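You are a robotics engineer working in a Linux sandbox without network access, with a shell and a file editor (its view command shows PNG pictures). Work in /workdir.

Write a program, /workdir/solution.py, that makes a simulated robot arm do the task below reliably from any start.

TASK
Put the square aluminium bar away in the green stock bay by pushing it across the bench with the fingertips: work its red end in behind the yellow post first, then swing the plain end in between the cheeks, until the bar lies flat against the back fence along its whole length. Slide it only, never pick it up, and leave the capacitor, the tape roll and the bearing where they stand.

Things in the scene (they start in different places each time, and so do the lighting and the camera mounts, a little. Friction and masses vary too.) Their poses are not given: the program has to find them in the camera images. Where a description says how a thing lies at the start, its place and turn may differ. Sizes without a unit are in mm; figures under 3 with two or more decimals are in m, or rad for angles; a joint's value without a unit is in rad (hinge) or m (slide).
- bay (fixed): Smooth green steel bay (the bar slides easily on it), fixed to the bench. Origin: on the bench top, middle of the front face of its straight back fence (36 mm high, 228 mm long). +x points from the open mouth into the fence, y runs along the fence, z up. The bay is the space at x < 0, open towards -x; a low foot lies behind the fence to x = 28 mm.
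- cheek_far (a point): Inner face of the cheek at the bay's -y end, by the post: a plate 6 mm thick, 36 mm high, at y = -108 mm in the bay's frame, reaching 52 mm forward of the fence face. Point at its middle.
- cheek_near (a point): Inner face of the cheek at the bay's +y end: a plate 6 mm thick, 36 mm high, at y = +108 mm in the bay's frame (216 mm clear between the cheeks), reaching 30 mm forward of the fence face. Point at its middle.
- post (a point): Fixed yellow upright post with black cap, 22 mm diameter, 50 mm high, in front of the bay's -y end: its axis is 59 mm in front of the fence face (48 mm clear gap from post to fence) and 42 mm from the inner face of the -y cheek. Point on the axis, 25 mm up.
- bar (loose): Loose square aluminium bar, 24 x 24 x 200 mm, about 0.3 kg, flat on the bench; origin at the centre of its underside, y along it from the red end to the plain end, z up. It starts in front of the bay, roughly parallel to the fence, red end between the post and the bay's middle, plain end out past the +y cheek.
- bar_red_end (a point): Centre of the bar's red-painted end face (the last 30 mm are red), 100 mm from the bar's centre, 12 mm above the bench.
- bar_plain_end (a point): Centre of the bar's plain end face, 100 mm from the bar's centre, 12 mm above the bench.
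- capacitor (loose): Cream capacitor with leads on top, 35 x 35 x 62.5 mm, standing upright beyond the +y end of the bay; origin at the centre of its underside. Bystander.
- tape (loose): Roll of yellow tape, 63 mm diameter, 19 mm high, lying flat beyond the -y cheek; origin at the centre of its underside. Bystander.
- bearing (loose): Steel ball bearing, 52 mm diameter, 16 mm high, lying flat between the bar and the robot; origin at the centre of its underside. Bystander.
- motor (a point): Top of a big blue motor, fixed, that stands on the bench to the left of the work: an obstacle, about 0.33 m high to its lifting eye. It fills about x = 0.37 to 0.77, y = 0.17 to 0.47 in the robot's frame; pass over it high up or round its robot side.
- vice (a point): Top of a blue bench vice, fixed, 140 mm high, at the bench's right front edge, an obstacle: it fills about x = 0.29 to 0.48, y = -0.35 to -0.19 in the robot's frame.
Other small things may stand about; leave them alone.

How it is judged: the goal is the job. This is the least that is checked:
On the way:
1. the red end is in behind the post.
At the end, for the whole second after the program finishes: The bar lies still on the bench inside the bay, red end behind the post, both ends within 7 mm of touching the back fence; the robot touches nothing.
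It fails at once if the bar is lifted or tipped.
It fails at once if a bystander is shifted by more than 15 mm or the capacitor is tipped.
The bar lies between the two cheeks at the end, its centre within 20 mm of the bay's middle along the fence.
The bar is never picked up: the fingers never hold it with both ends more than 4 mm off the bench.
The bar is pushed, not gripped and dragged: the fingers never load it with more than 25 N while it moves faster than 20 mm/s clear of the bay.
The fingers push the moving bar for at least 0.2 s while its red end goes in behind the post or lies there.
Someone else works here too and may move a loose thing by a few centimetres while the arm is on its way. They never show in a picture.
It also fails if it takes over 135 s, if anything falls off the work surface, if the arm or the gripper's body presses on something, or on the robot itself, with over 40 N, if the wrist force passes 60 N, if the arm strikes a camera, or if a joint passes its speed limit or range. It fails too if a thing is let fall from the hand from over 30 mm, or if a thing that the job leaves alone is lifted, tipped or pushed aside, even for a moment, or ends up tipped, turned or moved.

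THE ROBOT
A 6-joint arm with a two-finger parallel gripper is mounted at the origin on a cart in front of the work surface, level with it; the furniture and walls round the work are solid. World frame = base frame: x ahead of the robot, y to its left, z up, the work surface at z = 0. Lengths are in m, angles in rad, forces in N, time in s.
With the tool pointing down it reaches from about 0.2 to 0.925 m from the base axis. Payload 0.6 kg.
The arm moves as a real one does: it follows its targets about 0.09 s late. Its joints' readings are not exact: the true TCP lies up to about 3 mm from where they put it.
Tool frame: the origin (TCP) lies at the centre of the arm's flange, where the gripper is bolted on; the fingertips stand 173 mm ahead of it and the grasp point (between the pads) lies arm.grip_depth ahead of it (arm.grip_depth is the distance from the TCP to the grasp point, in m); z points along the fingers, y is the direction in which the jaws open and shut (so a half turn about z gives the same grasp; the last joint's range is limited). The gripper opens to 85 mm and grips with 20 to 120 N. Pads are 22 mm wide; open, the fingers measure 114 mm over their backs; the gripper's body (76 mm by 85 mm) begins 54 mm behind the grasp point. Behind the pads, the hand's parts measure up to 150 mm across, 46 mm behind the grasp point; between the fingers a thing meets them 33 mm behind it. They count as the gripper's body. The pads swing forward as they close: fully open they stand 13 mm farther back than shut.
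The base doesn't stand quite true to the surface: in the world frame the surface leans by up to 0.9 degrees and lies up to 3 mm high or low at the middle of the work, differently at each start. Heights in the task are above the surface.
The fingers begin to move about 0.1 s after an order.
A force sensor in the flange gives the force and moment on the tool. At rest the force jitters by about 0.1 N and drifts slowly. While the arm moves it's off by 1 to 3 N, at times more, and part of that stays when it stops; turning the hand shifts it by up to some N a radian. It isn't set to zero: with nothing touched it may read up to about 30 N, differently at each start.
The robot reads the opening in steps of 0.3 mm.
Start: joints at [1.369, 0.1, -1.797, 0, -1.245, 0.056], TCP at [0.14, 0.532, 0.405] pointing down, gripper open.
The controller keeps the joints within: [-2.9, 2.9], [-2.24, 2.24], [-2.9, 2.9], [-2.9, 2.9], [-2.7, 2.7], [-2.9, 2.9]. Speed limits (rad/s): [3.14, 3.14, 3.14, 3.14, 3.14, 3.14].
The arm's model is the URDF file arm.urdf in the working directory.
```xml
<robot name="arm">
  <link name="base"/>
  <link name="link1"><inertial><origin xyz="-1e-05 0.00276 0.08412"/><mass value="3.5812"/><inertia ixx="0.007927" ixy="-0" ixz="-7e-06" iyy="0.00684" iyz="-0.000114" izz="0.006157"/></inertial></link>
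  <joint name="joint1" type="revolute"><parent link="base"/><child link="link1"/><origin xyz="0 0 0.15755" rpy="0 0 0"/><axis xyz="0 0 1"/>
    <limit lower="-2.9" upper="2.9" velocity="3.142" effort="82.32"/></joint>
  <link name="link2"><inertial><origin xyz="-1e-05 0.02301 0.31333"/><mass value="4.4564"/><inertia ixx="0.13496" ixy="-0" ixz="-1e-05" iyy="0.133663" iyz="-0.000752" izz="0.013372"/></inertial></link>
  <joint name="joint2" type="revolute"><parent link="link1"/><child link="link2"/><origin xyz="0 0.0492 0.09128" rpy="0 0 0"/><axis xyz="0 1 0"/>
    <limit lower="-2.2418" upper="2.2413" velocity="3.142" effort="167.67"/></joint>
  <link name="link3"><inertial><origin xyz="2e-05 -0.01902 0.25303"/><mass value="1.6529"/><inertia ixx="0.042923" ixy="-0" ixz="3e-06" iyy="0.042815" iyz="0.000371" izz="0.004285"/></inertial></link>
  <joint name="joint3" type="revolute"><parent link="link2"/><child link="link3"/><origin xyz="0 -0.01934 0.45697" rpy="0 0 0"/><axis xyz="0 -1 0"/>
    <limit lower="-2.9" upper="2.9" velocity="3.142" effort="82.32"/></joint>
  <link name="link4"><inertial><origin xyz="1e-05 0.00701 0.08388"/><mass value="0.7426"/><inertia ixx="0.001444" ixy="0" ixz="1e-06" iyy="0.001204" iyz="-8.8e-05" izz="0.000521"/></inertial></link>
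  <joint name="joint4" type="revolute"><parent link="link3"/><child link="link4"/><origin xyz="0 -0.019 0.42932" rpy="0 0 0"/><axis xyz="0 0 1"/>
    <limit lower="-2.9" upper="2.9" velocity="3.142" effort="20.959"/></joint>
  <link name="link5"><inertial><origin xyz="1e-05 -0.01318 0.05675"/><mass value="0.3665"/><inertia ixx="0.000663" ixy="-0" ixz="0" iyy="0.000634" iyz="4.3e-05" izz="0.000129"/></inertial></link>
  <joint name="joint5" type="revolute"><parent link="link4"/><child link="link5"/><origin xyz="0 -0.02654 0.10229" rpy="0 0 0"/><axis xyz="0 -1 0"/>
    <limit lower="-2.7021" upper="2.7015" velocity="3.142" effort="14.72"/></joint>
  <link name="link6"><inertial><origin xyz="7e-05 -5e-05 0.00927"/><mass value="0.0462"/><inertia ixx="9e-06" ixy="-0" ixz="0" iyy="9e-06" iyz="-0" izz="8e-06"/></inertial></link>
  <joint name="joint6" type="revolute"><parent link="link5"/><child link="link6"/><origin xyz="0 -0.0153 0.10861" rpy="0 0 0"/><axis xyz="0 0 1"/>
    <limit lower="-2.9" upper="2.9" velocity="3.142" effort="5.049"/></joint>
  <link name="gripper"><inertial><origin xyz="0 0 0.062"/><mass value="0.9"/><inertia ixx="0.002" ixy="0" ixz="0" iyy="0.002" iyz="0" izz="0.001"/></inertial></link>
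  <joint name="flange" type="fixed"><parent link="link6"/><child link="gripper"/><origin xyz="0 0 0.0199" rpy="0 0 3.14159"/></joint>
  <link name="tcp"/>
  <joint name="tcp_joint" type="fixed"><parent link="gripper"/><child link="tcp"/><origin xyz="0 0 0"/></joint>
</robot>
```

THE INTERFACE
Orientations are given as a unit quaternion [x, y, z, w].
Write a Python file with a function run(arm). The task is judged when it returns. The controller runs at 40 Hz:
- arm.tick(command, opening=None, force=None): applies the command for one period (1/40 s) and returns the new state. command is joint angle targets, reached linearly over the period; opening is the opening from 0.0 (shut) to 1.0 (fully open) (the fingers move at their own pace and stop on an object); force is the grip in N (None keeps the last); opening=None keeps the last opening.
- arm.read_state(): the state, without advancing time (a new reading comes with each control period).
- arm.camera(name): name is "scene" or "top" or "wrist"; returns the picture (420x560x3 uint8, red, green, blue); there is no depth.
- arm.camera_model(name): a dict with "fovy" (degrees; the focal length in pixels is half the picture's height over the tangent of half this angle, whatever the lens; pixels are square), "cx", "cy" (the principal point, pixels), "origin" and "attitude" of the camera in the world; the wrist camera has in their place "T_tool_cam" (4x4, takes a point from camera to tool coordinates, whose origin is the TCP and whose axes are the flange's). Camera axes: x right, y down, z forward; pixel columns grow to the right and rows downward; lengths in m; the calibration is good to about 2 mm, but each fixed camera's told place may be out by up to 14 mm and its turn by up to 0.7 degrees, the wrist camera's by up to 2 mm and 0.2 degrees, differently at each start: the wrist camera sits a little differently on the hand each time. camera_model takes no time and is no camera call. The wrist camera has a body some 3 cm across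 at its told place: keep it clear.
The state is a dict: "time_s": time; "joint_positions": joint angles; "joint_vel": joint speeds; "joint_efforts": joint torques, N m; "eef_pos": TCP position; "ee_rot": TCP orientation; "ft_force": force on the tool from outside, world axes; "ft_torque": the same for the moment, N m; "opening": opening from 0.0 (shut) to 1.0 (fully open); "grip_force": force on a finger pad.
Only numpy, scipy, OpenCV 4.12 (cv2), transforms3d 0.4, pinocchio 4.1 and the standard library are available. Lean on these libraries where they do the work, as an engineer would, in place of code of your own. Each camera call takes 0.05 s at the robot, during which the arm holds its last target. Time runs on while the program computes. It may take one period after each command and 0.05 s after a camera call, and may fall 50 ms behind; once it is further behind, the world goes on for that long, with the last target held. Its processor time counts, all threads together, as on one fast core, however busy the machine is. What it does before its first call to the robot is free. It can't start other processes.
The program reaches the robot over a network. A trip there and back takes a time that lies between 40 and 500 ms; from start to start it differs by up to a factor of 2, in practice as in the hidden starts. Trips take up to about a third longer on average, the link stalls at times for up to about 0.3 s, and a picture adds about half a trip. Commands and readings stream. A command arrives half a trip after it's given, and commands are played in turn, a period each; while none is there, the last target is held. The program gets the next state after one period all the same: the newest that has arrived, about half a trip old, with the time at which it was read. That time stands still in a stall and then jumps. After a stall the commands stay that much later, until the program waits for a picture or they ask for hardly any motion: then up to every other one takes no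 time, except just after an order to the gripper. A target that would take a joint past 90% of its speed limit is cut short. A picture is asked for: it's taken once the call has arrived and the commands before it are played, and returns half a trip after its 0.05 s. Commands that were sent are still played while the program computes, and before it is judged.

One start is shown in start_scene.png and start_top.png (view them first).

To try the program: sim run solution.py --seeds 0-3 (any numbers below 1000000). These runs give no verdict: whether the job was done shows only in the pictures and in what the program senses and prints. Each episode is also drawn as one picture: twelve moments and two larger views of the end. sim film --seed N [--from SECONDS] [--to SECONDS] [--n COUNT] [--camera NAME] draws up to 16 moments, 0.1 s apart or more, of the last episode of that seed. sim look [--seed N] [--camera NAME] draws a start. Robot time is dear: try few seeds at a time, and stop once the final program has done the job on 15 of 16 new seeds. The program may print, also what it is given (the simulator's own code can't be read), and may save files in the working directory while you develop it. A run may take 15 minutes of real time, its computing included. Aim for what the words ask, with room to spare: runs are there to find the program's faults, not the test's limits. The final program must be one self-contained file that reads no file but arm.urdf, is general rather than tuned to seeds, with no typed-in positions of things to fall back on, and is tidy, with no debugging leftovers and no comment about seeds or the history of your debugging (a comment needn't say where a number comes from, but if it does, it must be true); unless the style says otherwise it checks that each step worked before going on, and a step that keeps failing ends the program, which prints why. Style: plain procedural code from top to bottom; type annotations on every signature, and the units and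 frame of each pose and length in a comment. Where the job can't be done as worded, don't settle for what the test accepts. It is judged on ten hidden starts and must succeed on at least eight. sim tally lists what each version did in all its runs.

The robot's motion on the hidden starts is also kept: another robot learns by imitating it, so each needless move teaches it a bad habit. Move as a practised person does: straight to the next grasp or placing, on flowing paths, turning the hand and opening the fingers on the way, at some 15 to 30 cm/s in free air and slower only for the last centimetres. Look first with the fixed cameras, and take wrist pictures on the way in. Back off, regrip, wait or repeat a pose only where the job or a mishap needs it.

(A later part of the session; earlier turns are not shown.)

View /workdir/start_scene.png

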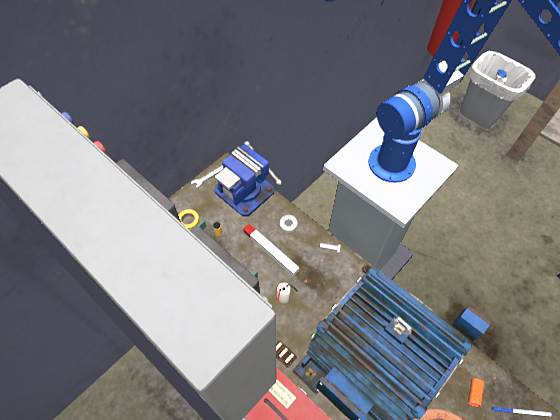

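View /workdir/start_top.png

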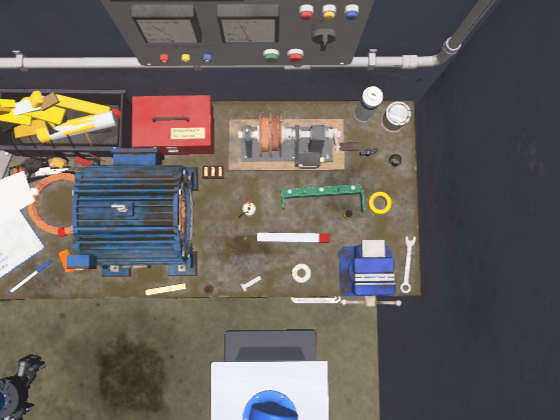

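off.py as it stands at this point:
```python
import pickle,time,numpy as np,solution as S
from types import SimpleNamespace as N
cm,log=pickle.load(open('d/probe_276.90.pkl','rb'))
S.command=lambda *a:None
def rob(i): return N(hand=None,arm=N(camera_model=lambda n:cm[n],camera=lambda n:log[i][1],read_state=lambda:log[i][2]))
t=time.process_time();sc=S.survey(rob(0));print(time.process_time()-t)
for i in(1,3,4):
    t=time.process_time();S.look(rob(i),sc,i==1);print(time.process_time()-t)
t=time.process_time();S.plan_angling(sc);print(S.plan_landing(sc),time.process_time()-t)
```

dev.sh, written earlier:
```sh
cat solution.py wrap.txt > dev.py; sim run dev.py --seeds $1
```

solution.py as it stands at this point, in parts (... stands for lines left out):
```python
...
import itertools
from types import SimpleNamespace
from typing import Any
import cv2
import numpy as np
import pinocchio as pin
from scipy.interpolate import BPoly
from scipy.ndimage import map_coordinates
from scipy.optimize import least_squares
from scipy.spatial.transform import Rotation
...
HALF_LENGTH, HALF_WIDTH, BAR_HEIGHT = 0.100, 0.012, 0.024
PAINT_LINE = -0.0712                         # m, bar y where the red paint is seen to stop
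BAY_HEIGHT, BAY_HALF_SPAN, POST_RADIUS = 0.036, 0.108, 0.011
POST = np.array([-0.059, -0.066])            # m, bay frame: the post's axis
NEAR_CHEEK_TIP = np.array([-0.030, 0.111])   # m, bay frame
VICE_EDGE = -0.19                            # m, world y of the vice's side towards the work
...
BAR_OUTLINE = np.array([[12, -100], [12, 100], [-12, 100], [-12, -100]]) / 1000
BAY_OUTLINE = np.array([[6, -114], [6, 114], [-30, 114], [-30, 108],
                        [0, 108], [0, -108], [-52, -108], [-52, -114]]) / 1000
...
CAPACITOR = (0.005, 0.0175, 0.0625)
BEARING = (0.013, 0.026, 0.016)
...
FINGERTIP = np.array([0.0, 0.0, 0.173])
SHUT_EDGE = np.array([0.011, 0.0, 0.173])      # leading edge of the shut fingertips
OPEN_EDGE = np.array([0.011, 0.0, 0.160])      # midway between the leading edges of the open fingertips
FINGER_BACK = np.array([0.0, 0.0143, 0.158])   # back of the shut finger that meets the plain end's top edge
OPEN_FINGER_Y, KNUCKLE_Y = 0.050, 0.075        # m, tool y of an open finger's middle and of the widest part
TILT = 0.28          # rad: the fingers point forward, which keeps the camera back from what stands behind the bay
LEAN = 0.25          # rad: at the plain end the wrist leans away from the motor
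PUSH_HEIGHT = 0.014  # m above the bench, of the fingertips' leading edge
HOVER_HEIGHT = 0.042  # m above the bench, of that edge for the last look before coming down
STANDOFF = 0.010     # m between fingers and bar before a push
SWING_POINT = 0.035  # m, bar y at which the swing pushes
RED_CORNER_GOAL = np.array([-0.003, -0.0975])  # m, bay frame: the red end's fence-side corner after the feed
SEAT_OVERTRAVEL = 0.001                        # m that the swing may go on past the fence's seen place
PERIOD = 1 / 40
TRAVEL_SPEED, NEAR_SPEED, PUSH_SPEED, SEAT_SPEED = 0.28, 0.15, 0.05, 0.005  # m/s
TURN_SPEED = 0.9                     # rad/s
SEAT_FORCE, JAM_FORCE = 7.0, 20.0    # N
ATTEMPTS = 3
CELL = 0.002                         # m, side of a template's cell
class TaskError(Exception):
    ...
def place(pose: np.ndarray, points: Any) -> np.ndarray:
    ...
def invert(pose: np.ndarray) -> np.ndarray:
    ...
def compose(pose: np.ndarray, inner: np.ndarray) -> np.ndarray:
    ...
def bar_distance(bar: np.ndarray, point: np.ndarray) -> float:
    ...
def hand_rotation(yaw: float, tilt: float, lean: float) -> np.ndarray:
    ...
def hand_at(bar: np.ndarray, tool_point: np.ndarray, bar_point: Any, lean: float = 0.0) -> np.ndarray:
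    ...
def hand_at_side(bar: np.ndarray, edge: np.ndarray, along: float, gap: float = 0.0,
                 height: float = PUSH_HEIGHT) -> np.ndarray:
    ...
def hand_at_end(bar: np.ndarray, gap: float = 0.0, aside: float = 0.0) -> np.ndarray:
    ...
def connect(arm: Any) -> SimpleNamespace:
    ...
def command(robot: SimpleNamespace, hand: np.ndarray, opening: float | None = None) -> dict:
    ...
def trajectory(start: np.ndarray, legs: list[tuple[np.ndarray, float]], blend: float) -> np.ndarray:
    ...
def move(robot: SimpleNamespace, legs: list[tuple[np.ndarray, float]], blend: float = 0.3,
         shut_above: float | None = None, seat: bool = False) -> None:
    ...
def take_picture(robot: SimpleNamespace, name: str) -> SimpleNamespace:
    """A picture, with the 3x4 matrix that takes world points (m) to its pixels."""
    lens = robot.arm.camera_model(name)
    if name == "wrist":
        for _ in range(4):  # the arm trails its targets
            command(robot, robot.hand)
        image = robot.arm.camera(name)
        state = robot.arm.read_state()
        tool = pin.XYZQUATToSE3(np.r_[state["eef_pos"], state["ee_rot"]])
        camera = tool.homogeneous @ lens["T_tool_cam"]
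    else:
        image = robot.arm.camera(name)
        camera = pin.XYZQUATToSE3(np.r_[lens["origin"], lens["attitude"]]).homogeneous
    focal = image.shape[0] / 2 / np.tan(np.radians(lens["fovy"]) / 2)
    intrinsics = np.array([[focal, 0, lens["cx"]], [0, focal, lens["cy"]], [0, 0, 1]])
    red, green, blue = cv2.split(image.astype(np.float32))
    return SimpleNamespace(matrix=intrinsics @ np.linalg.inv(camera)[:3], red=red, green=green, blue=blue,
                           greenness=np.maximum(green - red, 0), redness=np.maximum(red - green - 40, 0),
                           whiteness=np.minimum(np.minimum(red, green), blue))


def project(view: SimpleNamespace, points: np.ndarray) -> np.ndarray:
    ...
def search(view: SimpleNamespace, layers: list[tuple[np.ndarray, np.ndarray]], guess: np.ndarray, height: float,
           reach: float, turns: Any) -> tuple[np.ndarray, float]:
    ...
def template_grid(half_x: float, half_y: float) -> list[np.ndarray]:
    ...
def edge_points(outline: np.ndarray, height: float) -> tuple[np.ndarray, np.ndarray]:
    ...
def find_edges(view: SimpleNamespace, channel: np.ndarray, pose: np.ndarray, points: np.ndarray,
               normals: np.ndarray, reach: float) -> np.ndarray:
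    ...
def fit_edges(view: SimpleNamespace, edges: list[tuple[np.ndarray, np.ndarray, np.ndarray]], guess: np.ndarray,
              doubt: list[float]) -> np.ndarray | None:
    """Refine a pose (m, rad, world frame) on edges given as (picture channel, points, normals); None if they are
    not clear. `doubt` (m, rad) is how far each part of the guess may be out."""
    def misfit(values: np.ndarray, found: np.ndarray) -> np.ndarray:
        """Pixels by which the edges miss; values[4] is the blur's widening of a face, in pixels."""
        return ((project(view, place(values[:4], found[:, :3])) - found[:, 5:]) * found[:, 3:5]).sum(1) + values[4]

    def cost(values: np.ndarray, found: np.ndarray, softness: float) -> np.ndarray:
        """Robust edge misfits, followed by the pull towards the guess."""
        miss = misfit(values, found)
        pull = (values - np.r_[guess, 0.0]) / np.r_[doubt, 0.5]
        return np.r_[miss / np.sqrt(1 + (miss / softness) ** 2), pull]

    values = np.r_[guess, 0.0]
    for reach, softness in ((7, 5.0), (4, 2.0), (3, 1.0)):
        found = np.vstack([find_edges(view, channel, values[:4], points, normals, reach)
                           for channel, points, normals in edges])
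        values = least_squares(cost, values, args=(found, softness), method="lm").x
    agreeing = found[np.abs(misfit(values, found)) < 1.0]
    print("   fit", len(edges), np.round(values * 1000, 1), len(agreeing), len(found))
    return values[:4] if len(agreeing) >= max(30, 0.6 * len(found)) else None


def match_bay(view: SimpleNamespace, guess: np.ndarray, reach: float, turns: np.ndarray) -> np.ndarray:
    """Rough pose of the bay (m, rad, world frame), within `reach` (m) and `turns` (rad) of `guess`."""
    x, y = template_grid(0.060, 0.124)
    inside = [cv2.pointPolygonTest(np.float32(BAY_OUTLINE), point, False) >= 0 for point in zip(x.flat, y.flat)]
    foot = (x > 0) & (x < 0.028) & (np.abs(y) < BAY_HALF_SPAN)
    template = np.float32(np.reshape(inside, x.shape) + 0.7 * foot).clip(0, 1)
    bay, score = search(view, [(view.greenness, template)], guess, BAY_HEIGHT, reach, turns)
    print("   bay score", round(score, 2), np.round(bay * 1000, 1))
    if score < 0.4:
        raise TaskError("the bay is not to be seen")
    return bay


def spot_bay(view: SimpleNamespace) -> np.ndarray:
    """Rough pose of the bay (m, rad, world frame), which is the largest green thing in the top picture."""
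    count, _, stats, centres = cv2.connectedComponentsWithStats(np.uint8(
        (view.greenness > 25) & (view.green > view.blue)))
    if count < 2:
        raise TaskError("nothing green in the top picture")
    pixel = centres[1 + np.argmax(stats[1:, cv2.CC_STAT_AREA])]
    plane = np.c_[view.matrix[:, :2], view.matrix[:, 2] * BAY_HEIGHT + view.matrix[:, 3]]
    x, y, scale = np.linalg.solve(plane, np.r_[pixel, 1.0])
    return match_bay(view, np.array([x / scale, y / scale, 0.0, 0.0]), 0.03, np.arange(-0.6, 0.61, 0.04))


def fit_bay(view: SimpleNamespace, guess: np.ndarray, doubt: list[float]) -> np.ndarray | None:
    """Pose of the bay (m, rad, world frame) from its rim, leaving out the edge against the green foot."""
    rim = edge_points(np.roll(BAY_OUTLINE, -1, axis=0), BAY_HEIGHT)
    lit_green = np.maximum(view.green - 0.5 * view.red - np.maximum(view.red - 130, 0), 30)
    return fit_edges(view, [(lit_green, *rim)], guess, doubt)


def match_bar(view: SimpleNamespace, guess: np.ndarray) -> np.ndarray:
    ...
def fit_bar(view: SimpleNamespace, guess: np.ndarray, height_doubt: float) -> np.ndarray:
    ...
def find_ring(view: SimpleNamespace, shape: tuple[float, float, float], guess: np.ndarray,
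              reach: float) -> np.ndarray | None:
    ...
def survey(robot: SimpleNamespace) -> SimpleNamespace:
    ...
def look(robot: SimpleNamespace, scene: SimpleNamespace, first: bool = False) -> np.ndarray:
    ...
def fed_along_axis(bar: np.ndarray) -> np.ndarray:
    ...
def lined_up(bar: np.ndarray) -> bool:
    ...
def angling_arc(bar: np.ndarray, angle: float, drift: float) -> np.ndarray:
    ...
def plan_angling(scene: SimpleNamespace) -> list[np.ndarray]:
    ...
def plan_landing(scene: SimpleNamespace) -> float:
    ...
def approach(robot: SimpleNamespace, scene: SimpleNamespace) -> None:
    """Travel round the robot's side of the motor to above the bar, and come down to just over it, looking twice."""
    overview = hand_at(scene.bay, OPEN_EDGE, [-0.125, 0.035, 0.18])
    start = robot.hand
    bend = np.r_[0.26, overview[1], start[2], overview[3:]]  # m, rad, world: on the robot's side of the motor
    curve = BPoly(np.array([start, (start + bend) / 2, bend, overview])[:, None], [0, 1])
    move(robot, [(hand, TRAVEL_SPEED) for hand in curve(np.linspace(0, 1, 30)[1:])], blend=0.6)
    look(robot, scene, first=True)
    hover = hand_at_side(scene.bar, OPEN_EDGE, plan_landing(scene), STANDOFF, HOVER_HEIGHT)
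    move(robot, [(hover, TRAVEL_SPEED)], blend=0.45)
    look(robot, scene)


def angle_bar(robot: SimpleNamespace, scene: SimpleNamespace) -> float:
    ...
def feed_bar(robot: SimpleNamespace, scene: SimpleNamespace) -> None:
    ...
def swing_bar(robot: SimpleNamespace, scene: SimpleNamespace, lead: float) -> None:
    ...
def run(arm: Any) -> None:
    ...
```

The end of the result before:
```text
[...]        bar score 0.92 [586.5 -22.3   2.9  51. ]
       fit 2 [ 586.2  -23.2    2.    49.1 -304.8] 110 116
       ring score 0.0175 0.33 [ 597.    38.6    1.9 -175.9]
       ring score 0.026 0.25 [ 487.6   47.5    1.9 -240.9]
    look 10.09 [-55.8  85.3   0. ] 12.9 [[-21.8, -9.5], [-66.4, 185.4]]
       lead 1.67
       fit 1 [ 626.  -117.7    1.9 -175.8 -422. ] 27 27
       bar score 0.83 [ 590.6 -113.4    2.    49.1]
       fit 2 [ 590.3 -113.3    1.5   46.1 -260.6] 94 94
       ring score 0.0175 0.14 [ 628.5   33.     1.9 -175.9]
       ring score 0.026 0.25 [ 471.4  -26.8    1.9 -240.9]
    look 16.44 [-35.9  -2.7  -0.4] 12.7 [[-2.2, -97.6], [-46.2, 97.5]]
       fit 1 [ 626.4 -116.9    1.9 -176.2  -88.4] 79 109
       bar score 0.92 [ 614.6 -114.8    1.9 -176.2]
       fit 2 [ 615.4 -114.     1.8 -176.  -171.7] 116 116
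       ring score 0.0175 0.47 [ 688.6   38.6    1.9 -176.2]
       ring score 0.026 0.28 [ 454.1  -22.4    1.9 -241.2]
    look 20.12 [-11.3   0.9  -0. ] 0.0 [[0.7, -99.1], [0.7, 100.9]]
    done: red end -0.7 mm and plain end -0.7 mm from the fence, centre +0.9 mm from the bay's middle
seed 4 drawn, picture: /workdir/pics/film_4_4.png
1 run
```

```bash
cd /workdir; cat > show.py <<'E'
import pickle,sys,numpy as np,cv2
cm,pics,ticks=pickle.load(open(sys.argv[1],'rb'))
L=[p[1][:,:,::-1] for p in pics];L+=[L[0]*0]*(-len(L)%3)
im=np.vstack([np.hstack(L[i:i+3]) for i in range(0,len(L),3)])
t=np.array([s['time_s'] for _,_,s in ticks]);F=np.array([s['ft_force'] for _,_,s in ticks]);P=np.array([s['eef_pos'] for _,_,s in ticks]);O=np.array([s['opening'] for _,_,s in ticks])
g=np.full((400,1680,3),255,np.uint8);X=t/t[-1]*1670
def pl(y,c):cv2.polylines(g,[np.c_[X,y].astype(np.int32)],False,c)
for k in range(-10,11,5):pl(100-k*8+0*t,(220,220,220))
for k,c in enumerate([(0,0,255),(0,160,0),(255,0,0)]):pl(100-(F[:,k]-F[0,k])*8,c)
v=np.r_[0,np.linalg.norm(np.diff(P,axis=0),axis=1)*40];pl(395-v*500,(0,0,0));pl(395-O*100,(255,0,255))
for k in range(int(t[-1])+1):cv2.putText(g,str(k),(int(k/t[-1]*1670),215),0,.4,(0,0,0))
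cv2.imwrite('z.png',np.vstack([im,g]))
E
python show.py d/r_4237_84.pkl; sim film --seed 4 --from 7 --to 20 --n 16 --camera scene
```

View /workdir/z.png

View /workdir/pics/film_4_4.png

```text
picture: /workdir/pics/part_0_4.png
```

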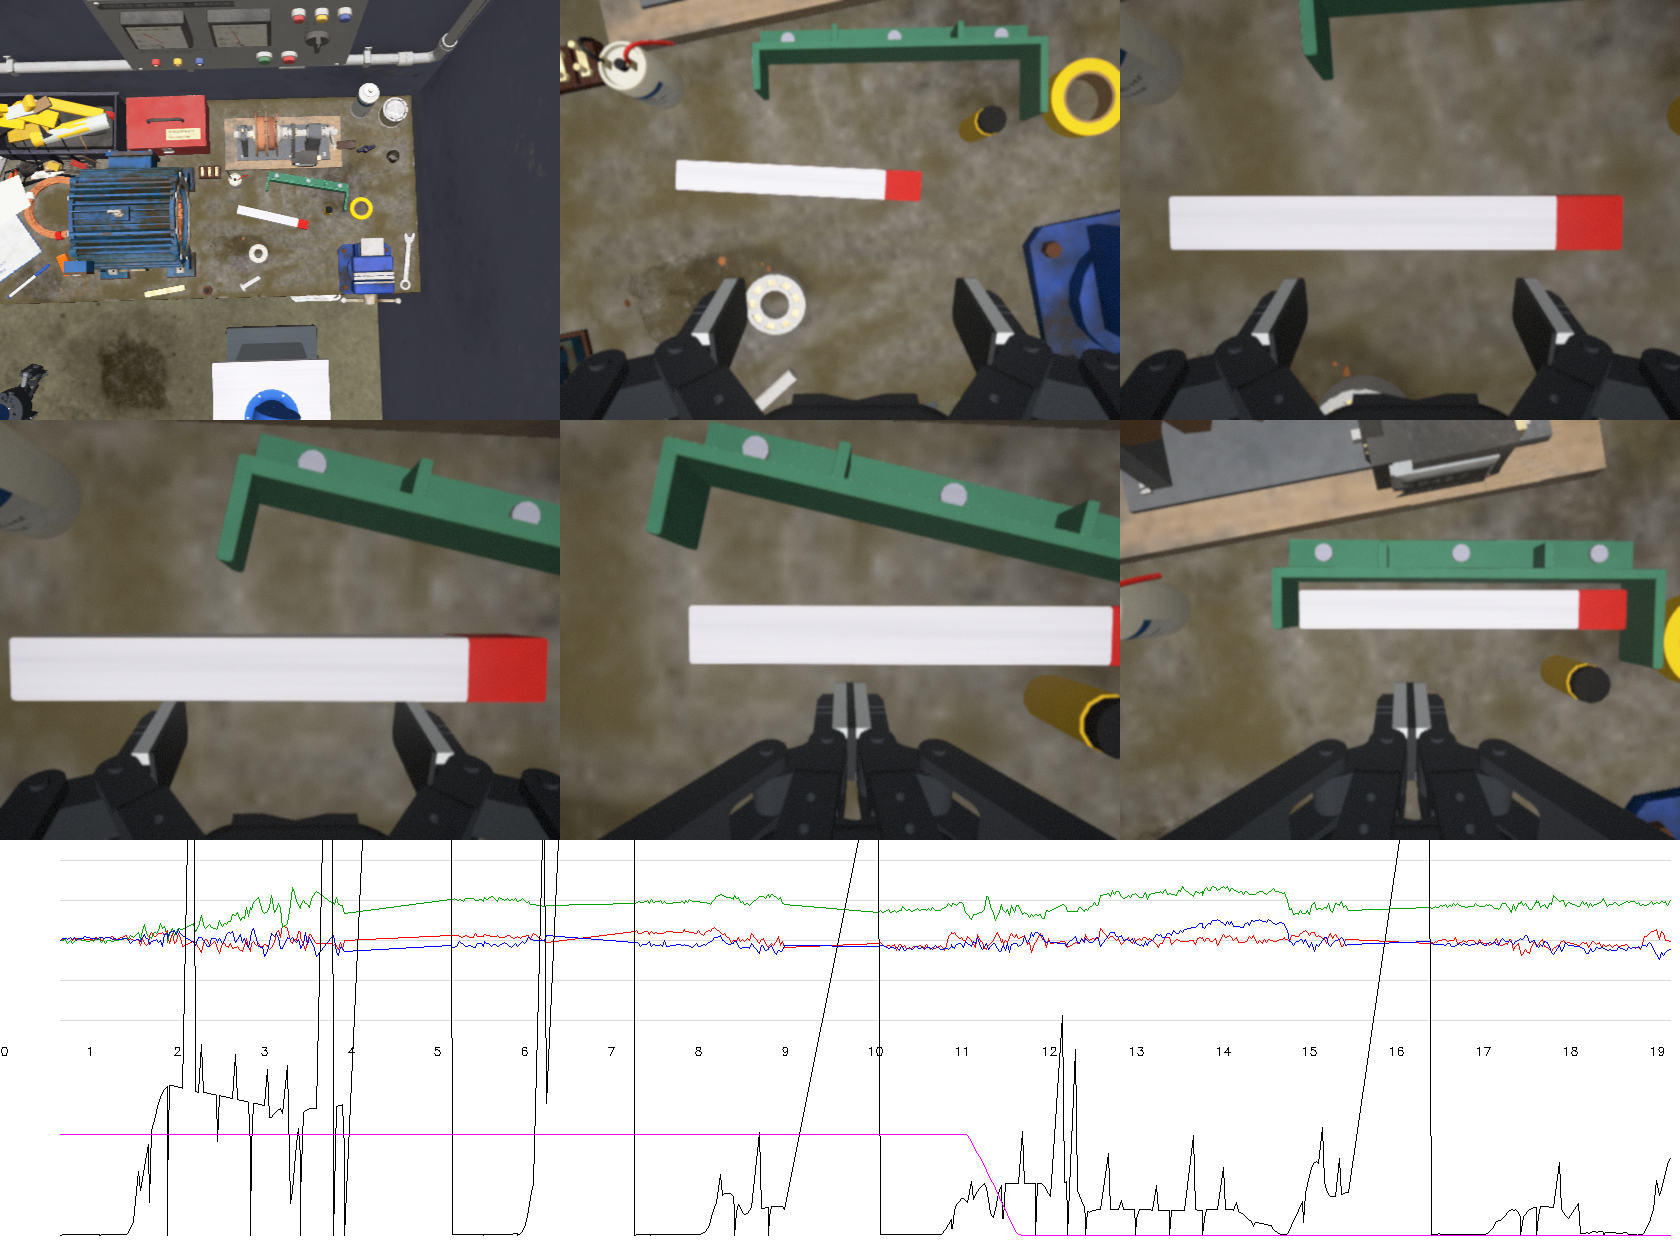

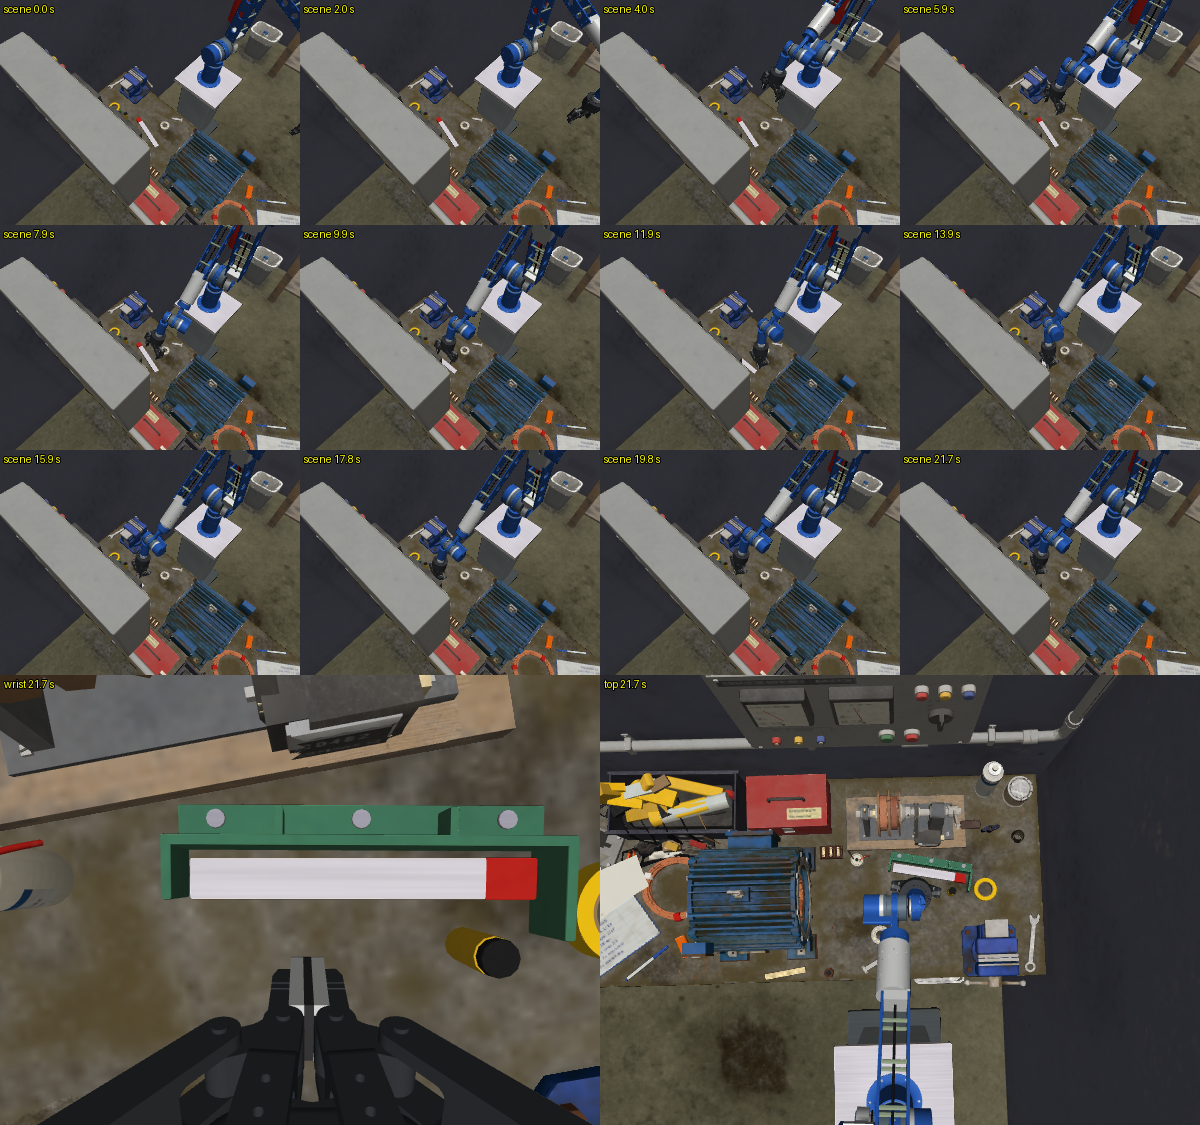

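```bash
cd /workdir; cat > off.py <<'E'
import pickle,sys,numpy as np,solution as S,cv2
from types import SimpleNamespace as N
S.command=lambda *a:None
cm,log,ticks=pickle.load(open(sys.argv[1],'rb'))
def rob(i): return N(hand=None,arm=N(camera_model=lambda n:cm[n],camera=lambda n:log[i][1],read_state=lambda:log[i][2]))
sc=S.survey(rob(0));L=[]
fb=[]
for i in range(1,len(log)):
    if i>2:  # predicted from hand
        s=log[i][2];R=S.Rotation.from_quat(s['ee_rot']).as_matrix();tip=s['eef_pos']+R[:,2]*.173;yaw=np.arctan2(-R[0,1]*-1,-R[1,1])
        h=np.r_[tip[:2],sc.bar[2],yaw];sc.bar=S.compose(h,np.array([.03,-.035*(s['opening']<.5),0,0]))
    S.look(rob(i),sc,i==1);v=S.take_picture(rob(i),'wrist')
    im=cv2.resize(log[i][1][:,:,::-1],None,fx=2,fy=2,interpolation=cv2.INTER_CUBIC)
    for p,o,h in((sc.bay,S.BAY_OUTLINE,.036),(sc.bar,S.BAR_OUTLINE,.024)):
        u=S.project(v,S.place(p,np.c_[o,np.full(len(o),h)]))*2+.5
        cv2.polylines(im,[np.int32(u*16)],True,(255,0,255),1,cv2.LINE_AA,4)
    L.append(im[:600])
L=[L[0],L[2],L[3],L[-1]]
cv2.imwrite('z.png',np.vstack([np.hstack(L[:2]),np.hstack(L[2:])]))
E
python off.py d/r_4237_84.pkl >/dev/null
```

View /workdir/z.png

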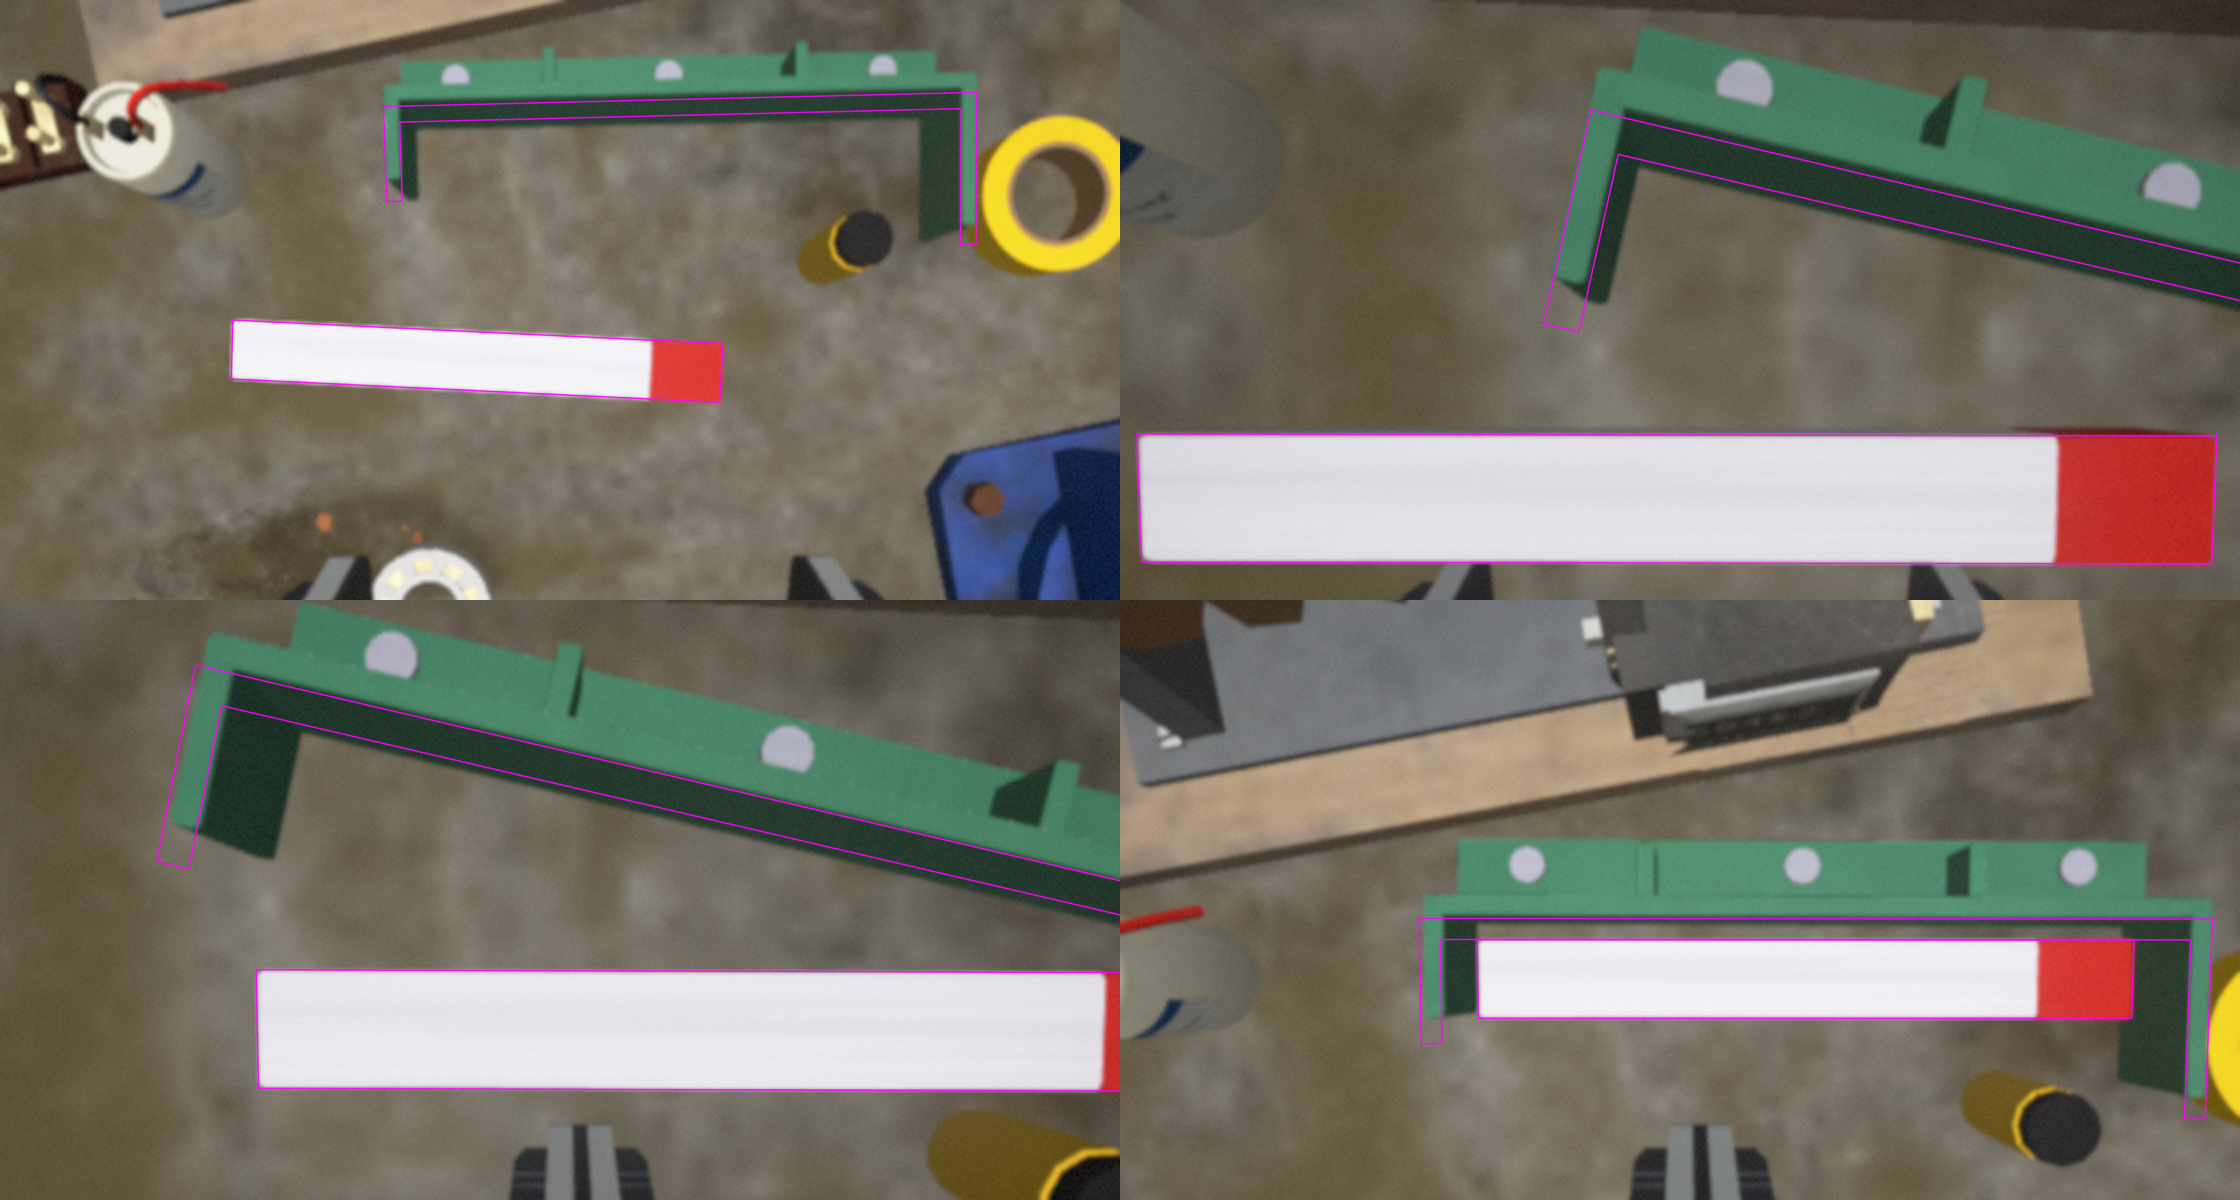

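```bash
cd /workdir; python - <<'E'
s=open('/workdir/solution.py').read()
def rep(a,b):
    global s
    assert a in s,a
    s=s.replace(a,b)
rep('''    return SimpleNamespace(matrix=intrinsics @ np.linalg.inv(camera)[:3], red=red, green=green, blue=blue,
                           greenness=np.maximum(green - red, 0), redness=np.maximum(red - green - 40, 0),
''','''    # lit_green is high on the bay's top faces, and low on its shaded sides, on the bench and on the bar.
    return SimpleNamespace(matrix=intrinsics @ np.linalg.inv(camera)[:3], red=red, green=green, blue=blue,
                           lit_green=np.maximum(green - 0.5 * red - np.maximum(red - 130, 0), 30),
                           redness=np.maximum(red - green - 40, 0),
''')
rep('''    lit_green = np.maximum(view.green - 0.5 * view.red - np.maximum(view.red - 130, 0), 30)
    return fit_edges(view, [(lit_green''','''    return fit_edges(view, [(view.lit_green''')
rep("(view.greenness > 25) &","(view.green > view.red + 25) &")
rep('''    x, y = template_grid(0.060, 0.124)
    inside = [cv2.pointPolygonTest(np.float32(BAY_OUTLINE), point, False) >= 0 for point in zip(x.flat, y.flat)]
    foot = (x > 0) & (x < 0.028) & (np.abs(y) < BAY_HALF_SPAN)
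    template = np.float32(np.reshape(inside, x.shape) + 0.7 * foot).clip(0, 1)
    bay, score = search(view, [(view.greenness, template)], guess, BAY_HEIGHT, reach, turns)
''','''    middle = np.array([-0.025, 0, 0, 0])  # m, bay frame: the template stops short of the foot's back edge
    x, y = template_grid(0.034, 0.124)
    x = x + middle[0]
    inside = [cv2.pointPolygonTest(np.float32(BAY_OUTLINE), point, False) >= 0 for point in zip(x.flat, y.flat)]
    template = np.float32(np.reshape(inside, x.shape) | (x > 0) & (np.abs(y) < BAY_HALF_SPAN))
    found, score = search(view, [(view.lit_green, template)], compose(guess, middle), BAY_HEIGHT, reach, turns)
    bay = compose(found, -middle)
''')
rep('''    agreeing = found[np.abs(misfit(values, found)) < 1.0]
''','''    agreeing = np.sum(np.abs(misfit(values, found)) < 1.2)
    pixels = project(view, place(values[:4], np.vstack([points for _, points, _ in edges])))
    in_view = np.all((pixels > 4) & (pixels < np.array(view.red.shape[::-1]) - 5), axis=1).sum()
''')
rep("len(agreeing), len(found))","agreeing, len(found), in_view)")
rep("len(agreeing) >= max(30, 0.6 * len(found))","agreeing >= max(30, 0.8 * in_view)")
rep("[-0.125, 0.035, 0.18]","[-0.12, 0.04, 0.18]")
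open('/workdir/solution.py','w').write(s)
E
python off.py d/r_4237_84.pkl |grep -v ring; sh dev.sh 0-3 | grep -v "ring score.* 0\.[0-4]"
```

```text
   bay score 0.91 [ 617.5 -109.5    0.  -200. ]
   bar score 0.94 [ 535.    -9.8    0.  -265. ]
   bay score 0.85 [ 634.2 -118.4    0.  -185. ]
   fit 1 [ 634.1 -118.4    2.  -178.6  -77.9] 135 135 135
   bar score 0.95 [ 549.4  -20.5    2.  -243.6]
   fit 2 [ 550.   -19.5    1.2 -247.5  251.7] 116 116 116
look 5.11 [-100.3   82.4   -0.8] -3.9 [[-95.3, -18.2], [-81.5, 181.3]]
   fit 1 [ 634.3 -117.4    2.  -178.9 -276.4] 26 26 24
   bar score 0.94 [ 550.   -19.5    1.2 -247.5]
   fit 2 [ 549.6  -18.9    2.9 -247.6  -11.9] 116 116 116
look 7.28 [-100.8   82.9    0.9] -4.0 [[-95.7, -17.7], [-81.9, 181.8]]
   fit 1 [ 633.4 -117.8    1.9 -178.5 -381.9] 56 56 56
   bar score 0.92 [586.7 -22.5   2.8  51.3]
   fit 2 [ 586.2  -23.2    2.    49.1 -303.1] 116 116 116
look 10.04 [-63.3  84.6   0. ] 13.0 [[-29.0, -10.1], [-74.1, 184.8]]
   fit 1 [ 632.4 -118.9    1.8 -178.5 -292.9] 64 68 67
   bar score 0.82 [ 590.6 -114.1    1.8   49.4]
   fit 2 [ 590.3 -113.3    1.5   46.1 -253. ] 94 94 93
look 16.35 [-42.4  -2.   -0.3] 12.9 [[-8.4, -96.8], [-53.0, 98.1]]
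   fit 1 [ 632.8 -118.4    1.7 -179.2 -110.4] 113 135 135
   bar score 0.92 [ 614.4 -114.2    1.3 -176.5]
   fit 2 [ 615.4 -114.     1.6 -176.  -120.4] 116 116 116
look 20.06 [-17.9   1.1  -0. ] 0.2 [[-5.6, -98.8], [-6.2, 101.2]]
seed 0: ran (20.48 s, 0.21 s of it while the program computed)
  peaks (forces smoothed over 0.04 s; joint_speed as a share of its limit): {'wrist_N': 2.33, 'joint_speed': 0.37}
  printed:
    d/r_4174_154.pkl
       bay score 0.89 [ 621.  -196.1    0.  -200. ]
       bar score 0.94 [546.1 -88.7   0.  -55. ]
       bay score 0.88 [ 620.2 -200.     0.  -200. ]
       fit 1 [ 619.4 -198.7    2.8 -202.1 -434.5] 135 135 135
       bar score 0.94 [544.6 -91.1   2.8 -27.1]
       fit 2 [ 544.1  -91.     4.1  -33.9 -117.2] 116 116 116
    look 4.79 [-95.3  90.3   1.3] 9.6 [[-66.7, -6.2], [-100.2, 190.9]]
       fit 1 [ 619.1 -198.8    2.8 -201.9 -528. ] 42 42 41
       bar score 0.91 [543.8 -91.2   4.1 -33.7]
       fit 2 [ 543.7  -90.8    4.2  -34.  -642.9] 111 111 116
    look 6.6 [-95.5  90.7   1.5] 9.6 [[-67.0, -5.9], [-100.4, 191.3]]
       plan [-60.4  97.7   1.5 226.9] 17.6 [-22. 210.]
       fit 1 [ 618.4 -199.1    2.8 -201.4 -595.7] 54 54 54
       bar score 0.91 [580.8 -91.3   4.2  25.4]
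       fit 2 [ 579.5  -90.7    3.7   27.4 -663.7] 116 116 116
    look 9.0 [-59.8  98.4   1. ] 13.1 [[-25.5, 3.7], [-70.8, 198.5]]
       lead 0.01
       fit 1 [ 617.5 -199.5    2.7 -201.8 -685.5] 68 68 68
       bar score 0.8 [ 583.3 -193.     3.6   42.1]
       fit 2 [ 583.3 -194.3    2.3   31.9 -674.6] 93 93 94
    look 15.38 [-34.6  -1.8  -0.4] 13.4 [[0.3, -96.3], [-46.0, 98.3]]
       fit 1 [ 617.1 -198.6    2.6 -202.   437.9] 71 135 135
       bar score 0.9 [ 605.7 -197.1    2.7 -201.8]
       fit 2 [ 606.3 -196.2    2.4 -201.1 -335.9] 111 111 116
    look 18.98 [-11.6   1.1  -0.3] 0.0 [[0.4, -98.9], [0.3, 101.1]]
    done: red end -0.4 mm and plain end -0.3 mm from the fence, centre +1.1 mm from the bay's middle
seed 1: ran (23.63 s, 0.28 s of it while the program computed)
  peaks (forces smoothed over 0.04 s; joint_speed as a share of its limit): {'wrist_N': 11.7, 'joint_speed': 0.37}
  printed:
    d/r_4256_91.pkl
       bay score 0.92 [ 595.1 -100.5    0.    80. ]
       bar score 0.92 [479.9 -27.5   0.  110. ]
       bay score 0.84 [ 610.7 -119.3    0.    80. ]
       fit 1 [ 609.4 -120.     1.    79.8 -450.6] 135 135 135
       bar score 0.91 [494.2 -46.9   1.  109.8]
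       fit 2 [ 494.7  -45.9    1.2  110.4 -184.5] 114 114 116
    look 4.47 [-108.4   83.     0.3] 1.8 [[-93.4, -16.6], [-99.5, 183.3]]
       fit 1 [ 609.4 -119.9    1.    79.8 -685.8] 11 15 13
       bar score 0.89 [492.7 -46.1   1.2  95.4]
       fit 2 [ 493.2  -45.9    1.   110.4 -463. ] 111 111 116
    look 6.21 [-109.9   83.1    0. ] 1.8 [[-94.8, -16.5], [-100.9, 183.4]]
       plan [-58.5  89.7   0.  226.9] 17.6 [-24. 186.]
       fit 1 [ 6.0930e+02 -1.2010e+02  1.0000e+00  7.9800e+01 -1.0806e+03] 33 56 56
       bar score 0.89 [543.9 -35.2   1.  291.7]
       fit 2 [ 544.1  -34.4    1.2  306.4 -604.9] 102 102 105
    look 8.93 [-58.2  90.5   0.2] 13.0 [[-24.1, -4.3], [-69.0, 190.6]]
       lead 0.48
       fit 1 [ 6.0830e+02 -1.2060e+02  9.0000e-01  7.9800e+01  1.5726e+03] 46 68 68
       bar score 0.82 [ 574.3 -123.1    1.2  306.4]
       fit 2 [ 5.733e+02 -1.240e+02  4.000e-01  3.087e+02 -7.571e+02] 94 94 94
    look 15.26 [-36.3  -1.1  -0.6] 13.1 [[-1.9, -95.8], [-47.3, 99.0]]
       fit 1 [ 609.  -119.3    0.9   79.8 -534.3] 54 135 135
       bar score 0.89 [ 595.3 -119.1    1.    79.8]
       fit 2 [ 5.956e+02 -1.196e+02  2.000e-01  7.640e+01 -4.761e+02] 116 116 116
    look 18.78 [-13.7   1.5  -0.8] -0.2 [[-2.1, -98.6], [-1.4, 101.4]]
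       fit 1 [ 608.2 -120.3    0.9   79.4 -285.6] 114 135 135
       bar score 0.89 [ 596.1 -119.3    0.9   79.4]
       fit 2 [ 596.1 -119.8    0.9   77.5 -451.6] 116 116 116
    look 22.12 [-12.1   1.4   0. ] -0.1 [[-0.3, -98.6], [0.1, 101.4]]
    done: red end 0.3 mm and plain end -0.1 mm from the fence, centre +1.4 mm from the bay's middle
seed 2: ran (21.9 s, 0.23 s of it while the program computed)
  peaks (forces smoothed over 0.04 s; joint_speed as a share of its limit): {'wrist_N': 1.42, 'joint_speed': 0.36}
  printed:
    d/r_3961_378.pkl
       bay score 0.88 [ 610.2 -172.2    0.  -200. ]
       bar score 0.94 [ 525.4  -65.6    0.  -310. ]
       bay score 0.83 [ 601.6 -174.3    0.  -185. ]
       fit 1 [ 601.3 -176.4   -1.1 -181.3 -299.2] 135 135 135
       bar score 0.94 [ 518.4  -72.6   -1.1 -291.3]
       fit 2 [ 5.179e+02 -7.220e+01 -1.000e-01 -2.965e+02 -2.300e+02] 116 116 116
    look 5.21 [-100.8   87.5    1. ] -6.6 [[-100.4, -13.2], [-77.4, 185.4]]
       fit 1 [ 601.2 -175.6   -1.1 -181.1 -678.6] 28 28 26
       bar score 0.92 [ 5.179e+02 -7.220e+01 -1.000e-01 -2.965e+02]
       fit 2 [ 5.172e+02 -7.100e+01  6.000e-01 -2.975e+02 -6.859e+02] 116 116 116
    look 7.21 [-101.8   88.5    1.7] -6.7 [[-101.4, -12.2], [-78.2, 186.5]]
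       plan [-58.8  90.9   1.7 226.9] 17.6 [-28. 204.]
       fit 1 [ 600.  -176.1   -1.1 -180.5 -800.3] 56 56 56
       bar score 0.9 [ 5.604e+02 -7.600e+01  5.000e-01  4.640e+01]
       fit 2 [ 5.597e+02 -7.710e+01 -4.000e-01  4.160e+01 -5.969e+02] 116 116 116
    look 10.07 [-57.4  90.1   0.7] 12.7 [[-23.6, -4.8], [-67.7, 190.3]]
       lead -0.14
       fit 1 [ 598.9 -176.8   -1.2 -180.9 -856.6] 66 68 68
       bar score 0.8 [ 5.645e+02 -1.708e+02 -5.000e-01  2.620e+01]
       fit 2 [ 564.2 -171.9   -1.9   44.5 -773.5] 94 94 94
    look 16.43 [-35.   -1.3  -0.6] 12.9 [[-1.0, -96.1], [-45.7, 98.8]]
       fit 1 [ 598.7 -175.9   -1.3 -181.2  967.3] 71 135 135
       bar score 0.91 [ 587.1 -174.7   -1.2 -180.9]
       fit 2 [ 587.6 -173.6   -1.4 -181.4 -373.6] 116 116 116
    look 20.34 [-11.6   1.2  -0.2] -0.0 [[0.3, -98.9], [0.4, 101.1]]
    done: red end -0.3 mm and plain end -0.4 mm from the fence, centre +1.2 mm from the bay's middle
seed 3: ran (22.21 s, 0.21 s of it while the program computed)
  peaks (forces smoothed over 0.04 s; joint_speed as a share of its limit): {'wrist_N': 1.13, 'joint_speed': 0.38}
  printed:
    d/r_3917_283.pkl
       bay score 0.92 [ 581.6 -152.     0.   -40. ]
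       bar score 0.93 [ 468.1  -66.8    0.  -105. ]
       bay score 0.86 [ 585.8 -141.8    0.   -25. ]
       fit 1 [ 5.852e+02 -1.413e+02  5.000e-01 -3.280e+01 -4.021e+02] 135 135 135
       bar score 0.92 [ 473.3  -55.1    0.5 -112.8]
       fit 2 [ 473.6  -54.8   -0.5 -104.3 -218. ] 116 116 116
    look 4.99 [-114.4   82.8   -1. ] -4.1 [[-109.6, -17.8], [-95.3, 181.7]]
       fit 1 [ 5.852e+02 -1.412e+02  5.000e-01 -3.280e+01 -1.836e+02] 4 10 8
       bar score 0.9 [ 473.6  -54.8   -0.5 -104.3]
       fit 2 [ 4.725e+02 -5.410e+01 -7.000e-01 -1.047e+02 -7.297e+02] 116 116 116
    look 7.18 [-115.4   83.4   -1.2] -4.1 [[-110.7, -17.2], [-96.3, 182.3]]
       plan [-58.1  87.9  -1.2 226.9] 17.6 [-22. 188.]
       fit 1 [ 5.839e+02 -1.412e+02  4.000e-01 -3.210e+01 -7.090e+02] 56 56 56
       bar score 0.9 [530.9 -53.   -0.8 179.8]
       fit 2 [ 5.311e+02 -5.190e+01 -4.000e-01  1.928e+02 -7.709e+02] 116 116 116
    look 10.36 [-55.6  87.5  -0.8] 12.9 [[-21.6, -7.3], [-66.2, 187.7]]
       lead 1.05
       fit 1 [ 5.829e+02 -1.421e+02  3.000e-01 -3.230e+01 -6.712e+02] 64 68 68
       bar score 0.8 [ 5.475e+02 -1.417e+02 -5.000e-01  1.776e+02]
       fit 2 [ 548.4 -142.4   -1.   187.1 -940.3] 94 94 94
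    look 16.88 [-34.5  -1.4  -1.3] 12.6 [[-1.0, -96.4], [-44.5, 98.8]]
       fit 1 [ 5.831e+02 -1.412e+02  2.000e-01 -3.300e+01  8.112e+02] 71 135 135
       bar score 0.91 [ 5.709e+02 -1.397e+02  3.000e-01 -3.230e+01]
       fit 2 [ 5.716e+02 -1.407e+02 -2.000e-01 -3.180e+01 -4.400e+02] 116 116 116
    look 20.66 [-11.4   1.1  -0.5] 0.0 [[0.7, -98.9], [0.6, 101.1]]
    done: red end -0.7 mm and plain end -0.6 mm from the fence, centre +1.1 mm from the bay's middle
seed 0 drawn, picture: /workdir/pics/film_8_0.png
seed 1 drawn, picture: /workdir/pics/film_8_1.png
seed 2 drawn, picture: /workdir/pics/film_8_2.png
seed 3 drawn, picture: /workdir/pics/film_8_3.png
4 run
```

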